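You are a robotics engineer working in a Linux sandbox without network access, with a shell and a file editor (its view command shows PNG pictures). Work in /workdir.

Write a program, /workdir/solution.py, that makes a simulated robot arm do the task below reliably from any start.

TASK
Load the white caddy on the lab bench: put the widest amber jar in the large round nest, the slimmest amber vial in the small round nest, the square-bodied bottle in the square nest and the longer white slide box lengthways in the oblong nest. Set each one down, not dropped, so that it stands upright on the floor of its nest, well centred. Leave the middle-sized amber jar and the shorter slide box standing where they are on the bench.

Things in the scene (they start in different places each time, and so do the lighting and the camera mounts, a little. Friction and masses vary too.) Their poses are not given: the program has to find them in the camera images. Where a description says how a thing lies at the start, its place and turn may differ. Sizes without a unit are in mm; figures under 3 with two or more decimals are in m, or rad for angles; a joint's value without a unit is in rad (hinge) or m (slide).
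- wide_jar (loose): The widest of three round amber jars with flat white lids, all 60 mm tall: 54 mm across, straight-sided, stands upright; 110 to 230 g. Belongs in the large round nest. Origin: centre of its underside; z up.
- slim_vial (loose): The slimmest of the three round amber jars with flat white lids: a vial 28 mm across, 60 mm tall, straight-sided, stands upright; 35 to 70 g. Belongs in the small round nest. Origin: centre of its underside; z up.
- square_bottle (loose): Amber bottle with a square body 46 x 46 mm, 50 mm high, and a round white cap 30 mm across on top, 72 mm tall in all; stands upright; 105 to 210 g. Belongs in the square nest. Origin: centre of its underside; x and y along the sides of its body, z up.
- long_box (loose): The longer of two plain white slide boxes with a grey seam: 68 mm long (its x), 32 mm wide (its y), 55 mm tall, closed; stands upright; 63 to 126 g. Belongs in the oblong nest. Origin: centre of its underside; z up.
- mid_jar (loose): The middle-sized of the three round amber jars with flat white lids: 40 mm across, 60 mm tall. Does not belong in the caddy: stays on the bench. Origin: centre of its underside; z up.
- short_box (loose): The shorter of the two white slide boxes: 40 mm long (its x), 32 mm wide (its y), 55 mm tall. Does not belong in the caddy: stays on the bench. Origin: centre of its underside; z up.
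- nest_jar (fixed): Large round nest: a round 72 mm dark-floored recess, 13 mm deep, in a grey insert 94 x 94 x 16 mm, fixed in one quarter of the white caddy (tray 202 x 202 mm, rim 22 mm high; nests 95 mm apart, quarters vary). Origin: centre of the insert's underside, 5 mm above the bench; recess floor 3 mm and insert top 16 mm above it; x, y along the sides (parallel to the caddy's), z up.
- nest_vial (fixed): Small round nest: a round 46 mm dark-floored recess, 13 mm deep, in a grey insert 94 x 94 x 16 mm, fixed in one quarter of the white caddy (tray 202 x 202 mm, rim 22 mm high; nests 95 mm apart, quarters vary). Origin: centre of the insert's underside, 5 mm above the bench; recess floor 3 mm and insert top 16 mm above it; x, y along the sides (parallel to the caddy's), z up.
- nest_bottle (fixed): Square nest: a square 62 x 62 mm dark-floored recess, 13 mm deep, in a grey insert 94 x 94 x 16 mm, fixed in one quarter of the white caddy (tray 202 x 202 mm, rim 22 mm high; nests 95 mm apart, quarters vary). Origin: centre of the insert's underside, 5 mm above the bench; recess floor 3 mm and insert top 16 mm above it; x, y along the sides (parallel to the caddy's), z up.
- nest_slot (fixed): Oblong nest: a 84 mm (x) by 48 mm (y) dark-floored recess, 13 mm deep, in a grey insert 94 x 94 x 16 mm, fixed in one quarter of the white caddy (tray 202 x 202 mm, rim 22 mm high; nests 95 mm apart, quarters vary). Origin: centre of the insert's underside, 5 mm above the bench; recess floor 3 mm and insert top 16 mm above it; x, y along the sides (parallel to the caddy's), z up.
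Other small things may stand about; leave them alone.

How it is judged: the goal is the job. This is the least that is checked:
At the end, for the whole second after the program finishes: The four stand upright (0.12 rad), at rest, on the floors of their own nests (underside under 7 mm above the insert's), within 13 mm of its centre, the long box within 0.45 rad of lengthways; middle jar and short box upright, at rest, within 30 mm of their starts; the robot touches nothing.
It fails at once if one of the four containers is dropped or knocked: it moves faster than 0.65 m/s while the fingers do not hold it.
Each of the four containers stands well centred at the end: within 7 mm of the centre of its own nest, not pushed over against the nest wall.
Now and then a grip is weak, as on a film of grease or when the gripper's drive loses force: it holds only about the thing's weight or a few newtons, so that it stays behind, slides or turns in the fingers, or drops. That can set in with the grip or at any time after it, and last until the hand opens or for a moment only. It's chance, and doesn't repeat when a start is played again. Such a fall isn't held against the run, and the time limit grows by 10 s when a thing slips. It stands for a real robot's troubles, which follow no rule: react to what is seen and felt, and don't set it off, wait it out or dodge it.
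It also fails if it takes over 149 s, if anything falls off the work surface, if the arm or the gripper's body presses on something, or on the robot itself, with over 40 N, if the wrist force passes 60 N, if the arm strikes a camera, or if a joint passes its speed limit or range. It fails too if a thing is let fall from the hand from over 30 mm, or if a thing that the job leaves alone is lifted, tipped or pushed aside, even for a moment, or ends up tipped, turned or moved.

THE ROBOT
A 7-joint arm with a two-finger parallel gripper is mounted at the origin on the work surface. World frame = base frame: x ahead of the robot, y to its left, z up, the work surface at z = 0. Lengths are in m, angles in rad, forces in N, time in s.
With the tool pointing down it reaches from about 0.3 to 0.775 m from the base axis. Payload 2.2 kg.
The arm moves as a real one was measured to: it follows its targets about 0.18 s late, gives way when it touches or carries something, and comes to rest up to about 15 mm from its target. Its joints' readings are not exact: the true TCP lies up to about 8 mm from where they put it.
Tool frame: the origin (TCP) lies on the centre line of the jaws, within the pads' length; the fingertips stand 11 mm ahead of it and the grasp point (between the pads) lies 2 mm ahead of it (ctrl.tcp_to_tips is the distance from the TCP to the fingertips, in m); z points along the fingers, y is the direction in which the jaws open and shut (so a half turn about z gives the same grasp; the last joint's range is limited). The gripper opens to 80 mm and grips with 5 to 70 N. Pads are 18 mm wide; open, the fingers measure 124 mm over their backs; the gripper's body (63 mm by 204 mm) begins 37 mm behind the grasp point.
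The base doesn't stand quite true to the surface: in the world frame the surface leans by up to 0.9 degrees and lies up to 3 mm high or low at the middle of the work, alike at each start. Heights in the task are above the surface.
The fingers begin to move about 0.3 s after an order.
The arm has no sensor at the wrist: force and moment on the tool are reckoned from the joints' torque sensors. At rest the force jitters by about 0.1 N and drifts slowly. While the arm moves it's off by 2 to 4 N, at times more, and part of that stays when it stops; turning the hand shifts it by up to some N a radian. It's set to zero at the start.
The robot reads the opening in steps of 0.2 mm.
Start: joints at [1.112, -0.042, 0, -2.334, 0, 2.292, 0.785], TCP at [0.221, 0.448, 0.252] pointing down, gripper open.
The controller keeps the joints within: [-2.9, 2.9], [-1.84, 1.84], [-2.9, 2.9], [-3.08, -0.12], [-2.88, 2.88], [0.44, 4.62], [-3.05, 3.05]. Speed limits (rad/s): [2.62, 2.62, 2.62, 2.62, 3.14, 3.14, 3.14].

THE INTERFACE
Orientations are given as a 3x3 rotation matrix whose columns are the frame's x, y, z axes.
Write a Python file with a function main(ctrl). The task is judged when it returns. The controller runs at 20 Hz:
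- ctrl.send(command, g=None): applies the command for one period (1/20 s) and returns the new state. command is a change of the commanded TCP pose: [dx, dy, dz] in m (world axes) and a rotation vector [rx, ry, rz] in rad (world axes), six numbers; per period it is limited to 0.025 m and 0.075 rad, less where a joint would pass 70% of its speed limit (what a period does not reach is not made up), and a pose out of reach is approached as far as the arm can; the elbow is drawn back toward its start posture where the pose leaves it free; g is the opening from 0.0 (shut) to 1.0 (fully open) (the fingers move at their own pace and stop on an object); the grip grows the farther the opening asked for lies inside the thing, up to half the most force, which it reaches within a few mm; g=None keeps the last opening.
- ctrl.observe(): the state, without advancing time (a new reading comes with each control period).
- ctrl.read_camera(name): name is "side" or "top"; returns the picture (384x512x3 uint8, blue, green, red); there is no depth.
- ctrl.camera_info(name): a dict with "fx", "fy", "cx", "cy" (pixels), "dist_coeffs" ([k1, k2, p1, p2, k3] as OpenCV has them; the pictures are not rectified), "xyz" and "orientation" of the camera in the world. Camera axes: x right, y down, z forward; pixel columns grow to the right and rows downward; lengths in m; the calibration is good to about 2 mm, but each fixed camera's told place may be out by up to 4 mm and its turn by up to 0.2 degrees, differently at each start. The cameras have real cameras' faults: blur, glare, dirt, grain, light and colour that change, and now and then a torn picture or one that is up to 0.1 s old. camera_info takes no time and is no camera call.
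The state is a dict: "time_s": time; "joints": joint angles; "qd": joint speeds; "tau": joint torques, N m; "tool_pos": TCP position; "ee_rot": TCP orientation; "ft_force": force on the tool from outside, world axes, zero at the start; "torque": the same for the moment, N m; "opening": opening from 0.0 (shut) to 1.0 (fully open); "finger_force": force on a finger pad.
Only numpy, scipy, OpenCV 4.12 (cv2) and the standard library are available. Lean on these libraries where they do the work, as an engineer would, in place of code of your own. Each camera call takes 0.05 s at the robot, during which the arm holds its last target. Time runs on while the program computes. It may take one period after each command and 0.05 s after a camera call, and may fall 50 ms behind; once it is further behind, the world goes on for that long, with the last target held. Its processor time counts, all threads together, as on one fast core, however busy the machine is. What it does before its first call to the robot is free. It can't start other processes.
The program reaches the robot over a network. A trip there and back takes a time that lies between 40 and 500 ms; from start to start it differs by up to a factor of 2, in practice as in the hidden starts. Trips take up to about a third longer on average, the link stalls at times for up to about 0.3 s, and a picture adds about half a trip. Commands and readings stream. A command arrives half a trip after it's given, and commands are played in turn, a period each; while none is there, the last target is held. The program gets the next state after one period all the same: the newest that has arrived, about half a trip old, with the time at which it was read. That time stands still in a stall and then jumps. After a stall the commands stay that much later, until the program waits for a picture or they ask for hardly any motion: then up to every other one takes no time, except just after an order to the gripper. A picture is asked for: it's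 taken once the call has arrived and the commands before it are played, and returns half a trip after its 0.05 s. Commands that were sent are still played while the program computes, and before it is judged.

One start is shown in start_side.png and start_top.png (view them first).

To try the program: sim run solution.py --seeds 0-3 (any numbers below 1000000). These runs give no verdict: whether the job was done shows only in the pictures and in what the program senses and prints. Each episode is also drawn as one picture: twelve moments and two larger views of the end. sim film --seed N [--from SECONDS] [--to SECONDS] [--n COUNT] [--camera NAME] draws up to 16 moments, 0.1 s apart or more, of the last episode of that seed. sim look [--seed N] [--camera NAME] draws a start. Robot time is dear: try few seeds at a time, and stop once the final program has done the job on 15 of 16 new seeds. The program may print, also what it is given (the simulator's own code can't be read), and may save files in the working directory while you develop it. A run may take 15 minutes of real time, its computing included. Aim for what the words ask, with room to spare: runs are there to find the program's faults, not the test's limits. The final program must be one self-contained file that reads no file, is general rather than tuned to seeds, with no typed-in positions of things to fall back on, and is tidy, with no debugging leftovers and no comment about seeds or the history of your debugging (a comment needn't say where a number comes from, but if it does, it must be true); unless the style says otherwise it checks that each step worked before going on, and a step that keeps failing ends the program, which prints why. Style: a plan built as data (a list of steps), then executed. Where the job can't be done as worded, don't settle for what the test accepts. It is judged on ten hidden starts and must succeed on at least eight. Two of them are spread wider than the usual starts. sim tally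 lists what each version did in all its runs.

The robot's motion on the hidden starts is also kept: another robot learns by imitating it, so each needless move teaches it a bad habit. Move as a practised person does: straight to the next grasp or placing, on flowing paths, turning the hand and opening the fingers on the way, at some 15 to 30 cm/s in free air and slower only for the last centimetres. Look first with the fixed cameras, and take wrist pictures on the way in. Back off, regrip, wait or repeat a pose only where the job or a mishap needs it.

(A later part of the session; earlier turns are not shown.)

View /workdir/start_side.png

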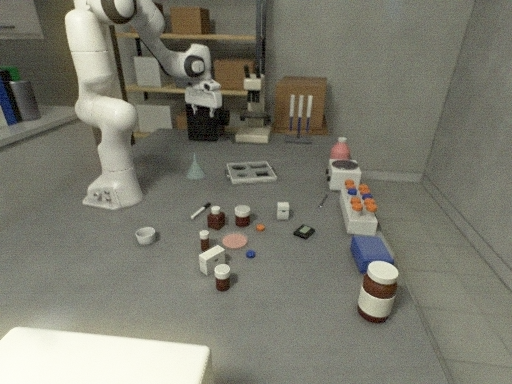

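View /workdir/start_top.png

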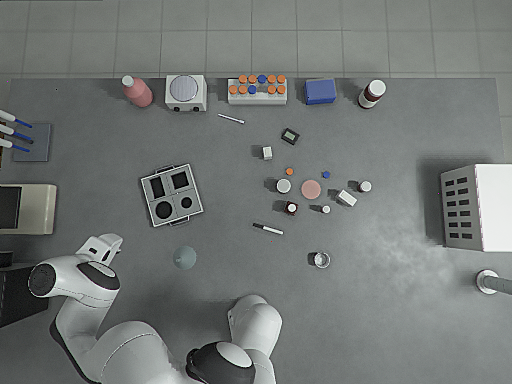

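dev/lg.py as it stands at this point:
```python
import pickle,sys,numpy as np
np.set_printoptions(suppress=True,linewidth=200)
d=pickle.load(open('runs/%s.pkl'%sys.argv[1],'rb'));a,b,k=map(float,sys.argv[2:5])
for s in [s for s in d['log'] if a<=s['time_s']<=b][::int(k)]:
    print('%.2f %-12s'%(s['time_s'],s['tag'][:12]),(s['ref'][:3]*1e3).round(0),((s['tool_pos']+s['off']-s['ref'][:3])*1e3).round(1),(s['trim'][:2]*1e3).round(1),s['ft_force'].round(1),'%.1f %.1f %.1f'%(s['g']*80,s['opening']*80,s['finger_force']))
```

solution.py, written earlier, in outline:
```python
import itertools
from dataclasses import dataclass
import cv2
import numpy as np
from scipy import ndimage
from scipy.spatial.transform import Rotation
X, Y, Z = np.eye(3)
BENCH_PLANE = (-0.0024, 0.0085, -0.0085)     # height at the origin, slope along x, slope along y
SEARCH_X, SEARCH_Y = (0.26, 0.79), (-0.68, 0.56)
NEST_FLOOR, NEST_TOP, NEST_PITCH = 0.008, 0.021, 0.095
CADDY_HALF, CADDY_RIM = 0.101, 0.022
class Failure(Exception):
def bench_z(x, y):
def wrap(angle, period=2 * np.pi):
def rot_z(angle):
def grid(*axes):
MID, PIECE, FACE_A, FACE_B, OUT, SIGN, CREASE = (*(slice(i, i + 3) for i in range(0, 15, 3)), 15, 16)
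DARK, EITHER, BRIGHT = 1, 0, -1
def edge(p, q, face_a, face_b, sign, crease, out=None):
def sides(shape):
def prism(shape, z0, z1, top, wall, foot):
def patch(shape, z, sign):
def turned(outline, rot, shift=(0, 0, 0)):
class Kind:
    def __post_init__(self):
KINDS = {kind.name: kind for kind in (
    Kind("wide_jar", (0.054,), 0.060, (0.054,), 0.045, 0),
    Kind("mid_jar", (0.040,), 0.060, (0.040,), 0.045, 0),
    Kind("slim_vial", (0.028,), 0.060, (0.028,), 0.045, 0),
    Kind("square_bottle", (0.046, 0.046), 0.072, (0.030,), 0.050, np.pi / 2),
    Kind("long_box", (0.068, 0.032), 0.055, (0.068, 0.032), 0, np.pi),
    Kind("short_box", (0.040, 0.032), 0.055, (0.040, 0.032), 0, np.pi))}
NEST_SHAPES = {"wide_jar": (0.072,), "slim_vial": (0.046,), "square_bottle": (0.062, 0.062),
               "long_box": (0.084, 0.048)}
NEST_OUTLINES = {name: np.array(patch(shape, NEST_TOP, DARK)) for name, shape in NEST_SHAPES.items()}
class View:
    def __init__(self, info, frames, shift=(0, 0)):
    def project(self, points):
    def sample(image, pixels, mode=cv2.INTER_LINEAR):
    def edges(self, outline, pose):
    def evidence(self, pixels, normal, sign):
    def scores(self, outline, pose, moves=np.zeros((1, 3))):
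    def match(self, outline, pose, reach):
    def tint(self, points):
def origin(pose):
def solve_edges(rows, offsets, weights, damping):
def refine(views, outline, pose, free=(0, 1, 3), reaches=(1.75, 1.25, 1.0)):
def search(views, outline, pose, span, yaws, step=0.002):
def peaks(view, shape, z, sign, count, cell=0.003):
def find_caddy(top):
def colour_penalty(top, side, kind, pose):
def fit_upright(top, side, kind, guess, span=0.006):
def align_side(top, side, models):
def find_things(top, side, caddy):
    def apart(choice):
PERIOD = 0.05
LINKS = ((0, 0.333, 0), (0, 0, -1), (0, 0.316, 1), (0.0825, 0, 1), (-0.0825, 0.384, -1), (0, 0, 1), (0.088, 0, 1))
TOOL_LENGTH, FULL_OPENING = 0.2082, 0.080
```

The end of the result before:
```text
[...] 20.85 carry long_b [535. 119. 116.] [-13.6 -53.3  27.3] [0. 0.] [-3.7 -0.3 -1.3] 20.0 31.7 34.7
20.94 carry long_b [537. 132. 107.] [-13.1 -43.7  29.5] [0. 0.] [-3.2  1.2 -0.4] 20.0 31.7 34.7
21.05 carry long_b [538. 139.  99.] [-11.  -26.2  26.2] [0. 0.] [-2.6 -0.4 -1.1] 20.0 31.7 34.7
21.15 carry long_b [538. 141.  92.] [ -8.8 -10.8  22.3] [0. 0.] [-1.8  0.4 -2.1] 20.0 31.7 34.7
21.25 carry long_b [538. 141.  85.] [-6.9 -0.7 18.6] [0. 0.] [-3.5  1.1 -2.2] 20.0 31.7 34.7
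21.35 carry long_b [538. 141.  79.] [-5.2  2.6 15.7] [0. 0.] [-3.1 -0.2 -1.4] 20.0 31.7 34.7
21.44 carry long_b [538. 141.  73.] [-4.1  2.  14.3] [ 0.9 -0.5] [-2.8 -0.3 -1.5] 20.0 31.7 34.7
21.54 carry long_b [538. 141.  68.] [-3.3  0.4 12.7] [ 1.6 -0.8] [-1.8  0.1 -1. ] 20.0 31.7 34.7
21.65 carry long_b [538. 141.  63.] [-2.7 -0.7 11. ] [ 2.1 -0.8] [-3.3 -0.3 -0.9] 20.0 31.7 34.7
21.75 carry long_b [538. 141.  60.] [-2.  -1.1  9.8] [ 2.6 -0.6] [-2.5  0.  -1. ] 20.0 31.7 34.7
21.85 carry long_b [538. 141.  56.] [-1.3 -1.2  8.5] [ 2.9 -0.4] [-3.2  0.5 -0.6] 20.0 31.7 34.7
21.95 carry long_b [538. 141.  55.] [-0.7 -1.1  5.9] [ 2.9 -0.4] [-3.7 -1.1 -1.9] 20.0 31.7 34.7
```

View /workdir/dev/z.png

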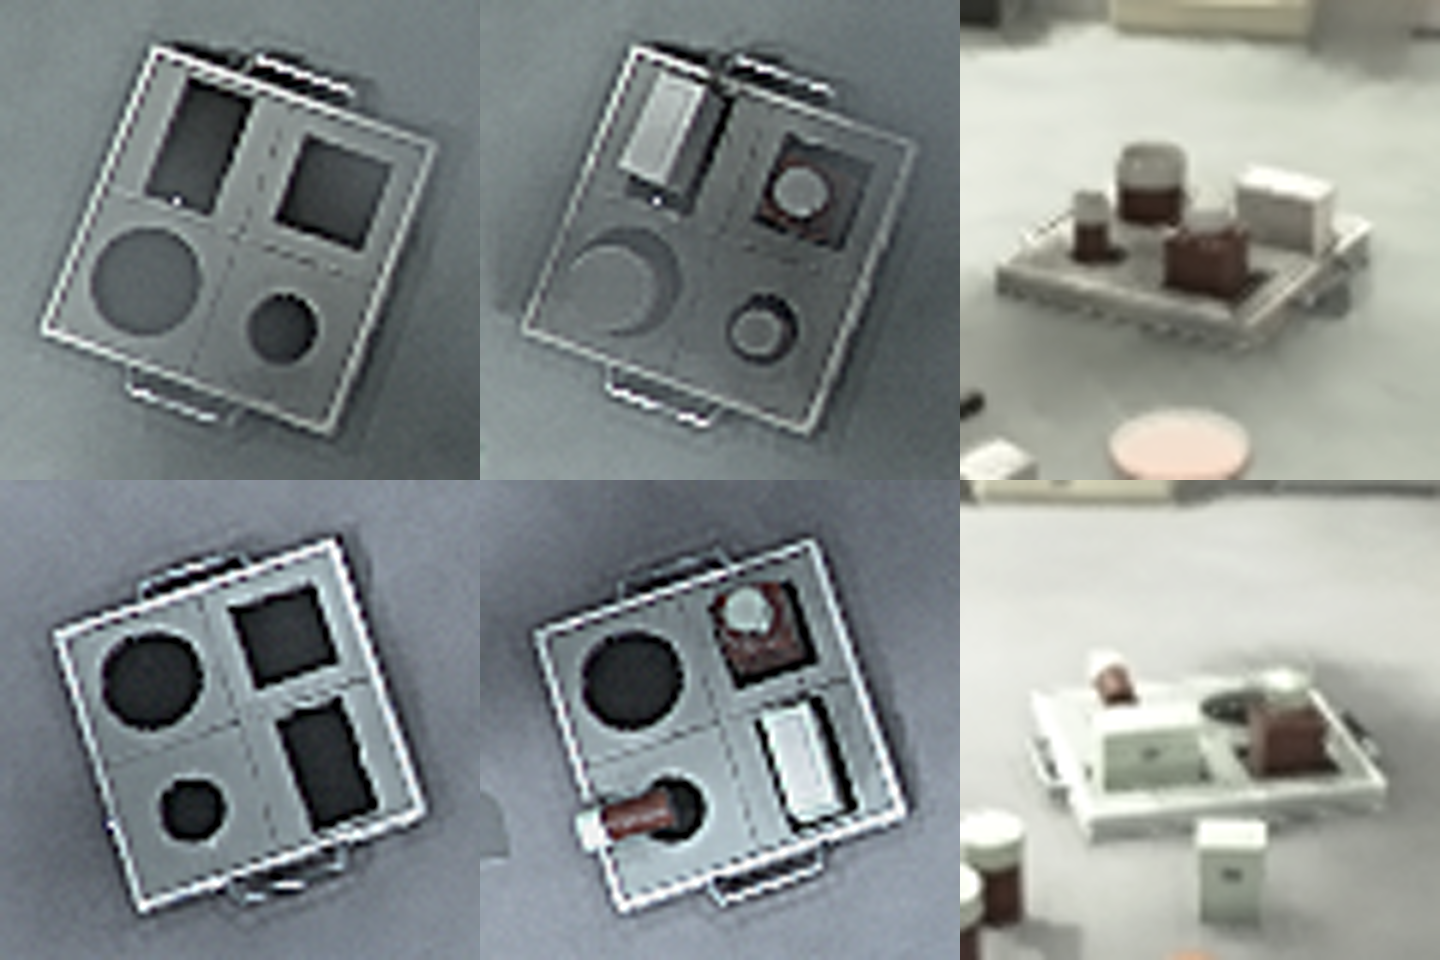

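```bash
cd /workdir; cat > dev/dyn3.py <<'E'
import sys;sys.path.insert(0,'.')
from solution import *
import pickle,glob
from scipy.optimize import least_squares
np.set_printoptions(suppress=True,linewidth=160,precision=3)
Ro=Rotation;RUN=[]
def add(S,P,R,ok):
    t=np.array([s['time_s'] for s in S]);Q=np.array([s['joints'] for s in S]);QD=np.array([s['qd'] for s in S])
    J=np.array([kinematics(q)[2] for q in Q]);E=np.array([np.r_[s['tool_pos']-p,turn_between(r,s['ee_rot'])] for s,p,r in zip(S,P,R)])
    V=np.array([np.r_[P[i]-P[i-1],turn_between(R[i-1],R[i])] if i else np.zeros(6) for i in range(len(P))])
    dt=np.diff(t,prepend=0);good=np.convolve(np.abs(dt-.05)>.02,np.ones(5),'same')==0
    RUN.append((J,E,V,QD,np.gradient(QD,axis=0)/.05,good&ok))
for f in sorted(glob.glob('mv/*.pkl'))[1:]:
    info,log,shots=pickle.load(open(f,'rb'));add([l[2] for l in log],np.array([l[0] for l in log]),[hand_rot([0,0,0,l[1],0]) for l in log],True)
for f in sorted(glob.glob('runs/*.pkl'))[:10]:
    d=pickle.load(open(f,'rb'));L=d['log'];s0=d['pics'][0][2];P=s0['tool_pos']+np.cumsum([l['d'][:3] for l in L],0);r=hand_rot(L[0]['ref']);R=[]
    for l in L: r=Ro.from_rotvec(l['d'][3:]).as_matrix()@r;R.append(r)
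    add(L,P,R,np.array([l['tag'][:5] in('reach','withd') for l in L]))
KQ=np.diag([40,30,50,25,35,25,10.])
for kx,kr in((400,15),(750,15),(250,8)):
  KX=np.diag([kx]*3+[kr]*3);out=[]
  for j in range(7):
    A=[];B=[]
    for n,(J,E,V,QD,QDD,ok) in enumerate(RUN):
        G=np.array([((a.T@KX@a+KQ)@np.linalg.pinv(a))[j] for a in J]);m=ok&(np.abs(QD[:,j])>.01)&(np.abs(QD).max(1)<.35)
        y=-(G*E).sum(1);oh=np.zeros((len(y),len(RUN)));oh[:,n]=(G*V).sum(1)
        A.append(np.c_[np.sign(QD[:,j]),-np.ones(len(y)),QD,QDD,(G*np.roll(V,1,0)).sum(1),(G*np.roll(V,2,0)).sum(1),oh][m]);B.append(y[m])
    A=np.vstack(A);B=np.concatenate(B);w=np.ones(len(B))
    for _ in range(8): x=np.linalg.lstsq(A*w[:,None],B*w,rcond=None)[0];r=A@x-B;w=1/np.sqrt(1+(r/.15)**2)
    out.append([x[0],x[1],np.median(np.abs(r)),len(B)])
  print(kx,kr);print(np.array(out).T)
E
OPENBLAS_NUM_THREADS=1 python3 dev/dyn3.py; python3 dev/lg.py 336028 28.5 33 2
```

```text
400 15
[[   0.306    1.037    0.202    1.247    0.304    0.634    0.462]
 [   0.565    1.143    0.34    -0.759    0.059   -0.249    0.05 ]
 [   0.183    0.202    0.36     0.176    0.094    0.073    0.041]
 [1160.     702.    1079.     568.     417.     598.     636.   ]]
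750 15
[[   0.406    1.416    0.111    1.942    0.339    0.65     0.462]
 [   0.929    1.982    0.649   -1.202    0.068   -0.62     0.05 ]
 [   0.323    0.416    0.502    0.344    0.104    0.137    0.041]
 [1160.     702.    1079.     568.     417.     598.     636.   ]]
250 8
[[   0.269    0.895    0.18     0.994    0.263    0.547    0.348]
 [   0.408    0.813    0.21    -0.475    0.043   -0.105    0.05 ]
 [   0.18     0.13     0.258    0.111    0.075    0.05     0.036]
 [1160.     702.    1079.     568.     417.     598.     636.   ]]
28.72 carry long_b [519.  55. 149.] [  -3.5 -124.5   -1.6] [ 0. -0.] [-6.6 -4.6 -1.6] 20.0 31.7 33.6
28.82 carry long_b [521.  83. 149.] [  -4.2 -122.9   -1.3] [ 0. -0.] [-8.4 -3.4 -1.2] 20.0 31.7 33.6
28.92 carry long_b [523. 111. 149.] [  -5.6 -130.2   -1.1] [ 0. -0.] [-7.2 -4.4 -1.3] 20.0 31.7 33.6
29.01 carry long_b [526. 139. 149.] [  -7.3 -137.6   -0.9] [ 0. -0.] [-7.9 -4.7 -0.2] 20.0 31.7 33.6
29.12 carry long_b [528. 167. 149.] [ -10.1 -137.9   -0.6] [ 0. -0.] [-7.7 -4.8 -0.2] 20.0 31.7 33.6
29.23 carry long_b [530. 194. 149.] [ -13.8 -135.2    0.4] [ 0. -0.] [-8.1 -4.9 -1.8] 20.0 31.7 33.6
29.32 carry long_b [532. 218. 144.] [ -16.1 -130.7    8.1] [ 0. -0.] [-8.7 -5.3 -0.4] 20.0 31.7 33.6
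29.43 carry long_b [533. 235. 134.] [ -16.5 -120.2   20.9] [ 0. -0.] [-8.7 -4.9 -1.3] 20.0 31.7 33.6
29.51 carry long_b [534. 246. 124.] [ -15.8 -107.5   31.7] [ 0. -0.] [-8.4 -4.9 -1. ] 20.0 31.7 33.6
29.62 carry long_b [535. 250. 115.] [-13.6 -80.1  40.4] [ 0. -0.] [-7.3 -5.2 -1.7] 20.0 31.7 33.6
29.71 carry long_b [535. 250. 106.] [-11.4 -58.9  47.5] [ 0. -0.] [-7.8 -4.8 -0.7] 20.0 31.7 33.6
29.82 carry long_b [535. 250.  98.] [ -8.2 -31.5  49.4] [ 0. -0.] [-7.3 -4.8  0.5] 20.0 31.7 33.6
29.92 carry long_b [535. 250.  90.] [ -7.6 -14.8  47.9] [0.7 2. ] [-7.6 -4.5 -0.6] 20.0 31.7 33.6
30.02 carry long_b [535. 250.  83.] [-7.5 -3.7 43.3] [2.1 4.1] [-7.7 -4.6 -1.3] 20.0 31.7 33.6
30.12 carry long_b [535. 250.  77.] [-6.3  0.6 38.2] [3.4 4.5] [-8.2 -3.9 -1. ] 20.0 31.7 33.6
30.15 carry long_b [535. 250.  71.] [-5.8  1.  40.4] [4.5 4.3] [-7.6 -4.5 -0.8] 20.0 31.7 33.6
30.15 carry long_b [535. 250.  66.] [-5.8  1.  45.4] [5.5 4.1] [-7.6 -4.5 -0.8] 20.0 31.7 33.6
30.42 carry long_b [535. 250.  62.] [-3.  -1.  27.3] [6.3 4.2] [-7.5 -6.4 -0.6] 20.0 31.7 33.6
30.52 carry long_b [535. 250.  58.] [-2.1  0.6 24.8] [6.8 4.3] [-8.1 -6.  -0.5] 20.0 31.7 33.6
30.61 carry long_b [535. 250.  55.] [-1.2  2.4 22.6] [7.2 4.1] [-7.  -5.2 -0.8] 20.0 31.7 33.6
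30.71 carry long_b [535. 250.  54.] [-0.1  3.3 18.4] [7.2 4.1] [-7.9 -5.2  0.5] 20.0 31.7 33.6
30.82 carry long_b [535. 250.  52.] [ 1.3  3.3 14. ] [7.2 4.1] [-7.7 -5.2  0.1] 20.0 31.7 33.6
30.92 carry long_b [535. 250.  51.] [ 2.5  2.8 10.6] [7.2 4.1] [-8.6 -5.9 -0.4] 20.0 31.7 33.6
31.02 carry long_b [535. 250.  50.] [3.7 2.5 7.4] [7.2 4.1] [-7.3 -6.  -1. ] 20.0 31.7 33.6
31.12 carry long_b [535. 250.  49.] [4.3 2.4 5.8] [7.2 4.1] [-7.8 -5.6 -0.9] 20.0 31.7 33.6
31.22 carry long_b [535. 250.  48.] [4.7 2.4 4.9] [7.2 4.1] [-7.3 -6.3  0.3] 20.0 31.7 33.6
31.32 carry long_b [535. 250.  46.] [5.1 2.4 5.8] [7.2 4.1] [-7.8 -5.7  0.1] 20.0 31.7 33.6
31.41 carry long_b [535. 250.  45.] [5.2 2.4 7. ] [7.2 4.1] [-8.2 -5.8  1.4] 20.0 31.7 33.6
31.51 carry long_b [535. 250.  44.] [5.2 2.4 8.1] [7.2 4.1] [-8.9 -6.   2.3] 20.0 31.7 33.6
31.62 release long [535. 250.  46.] [5.3 2.4 6.5] [7.2 4.1] [-9.2 -6.4  2.6] 52.0 31.7 33.6
31.72 release long [535. 250.  50.] [5.4 2.5 2. ] [7.2 4.1] [-8.8 -6.1  2.7] 52.0 31.7 33.6
31.82 release long [535. 250.  52.] [ 5.6  2.4 -0.6] [7.2 4.1] [-8.7 -6.3  3.2] 52.0 31.7 33.6
31.82 release long [535. 250.  52.] [ 5.6  2.4 -0.6] [7.2 4.1] [-8.7 -6.3  3.2] 52.0 31.7 33.6
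32.02 release long [535. 250.  52.] [ 6.1  2.3 -2.1] [7.2 4.1] [-7.9 -5.5  2.7] 52.0 31.7 33.6
32.11 release long [535. 250.  52.] [ 6.1  2.4 -2. ] [7.2 4.1] [-7.7 -5.7  0.4] 52.0 31.7 33.6
32.22 release long [535. 250.  52.] [ 6.2  2.9 -1.9] [7.2 4.1] [-8.1 -5.4 -0. ] 52.0 32.9 0.0
32.31 release long [535. 250.  52.] [ 6.7  3.5 -1.4] [7.2 4.1] [-7.6 -4.9  0. ] 52.0 39.9 0.0
32.42 reach wide_j [535. 250.  53.] [ 7.1  4.  -1.7] [5.9 3.4] [-7.8 -4.5 -0.1] 52.0 49.7 0.0
32.52 reach wide_j [535. 250.  58.] [ 7.2  4.2 -6.7] [4.6 2.7] [-8.1 -5.1 -0.5] 52.0 51.9 0.0
32.62 reach wide_j [535. 250.  69.] [  7.2   4.2 -18.1] [3.3 1.9] [-8.2 -5.7 -0.3] 52.0 51.9 0.0
32.72 reach wide_j [535. 250.  85.] [  7.2   4.2 -33.9] [2.1 1.2] [-8.2 -5.5 -0. ] 80.0 52.1 0.0
32.83 reach wide_j [535. 250.  99.] [  7.1   4.2 -48. ] [0.8 0.4] [-8.5 -5.6  0.3] 80.0 52.1 0.0
32.92 reach wide_j [535. 249. 107.] [  6.7   6.1 -55.9] [0.1 0. ] [-9.  -5.8  0. ] 80.0 52.1 0.0
```

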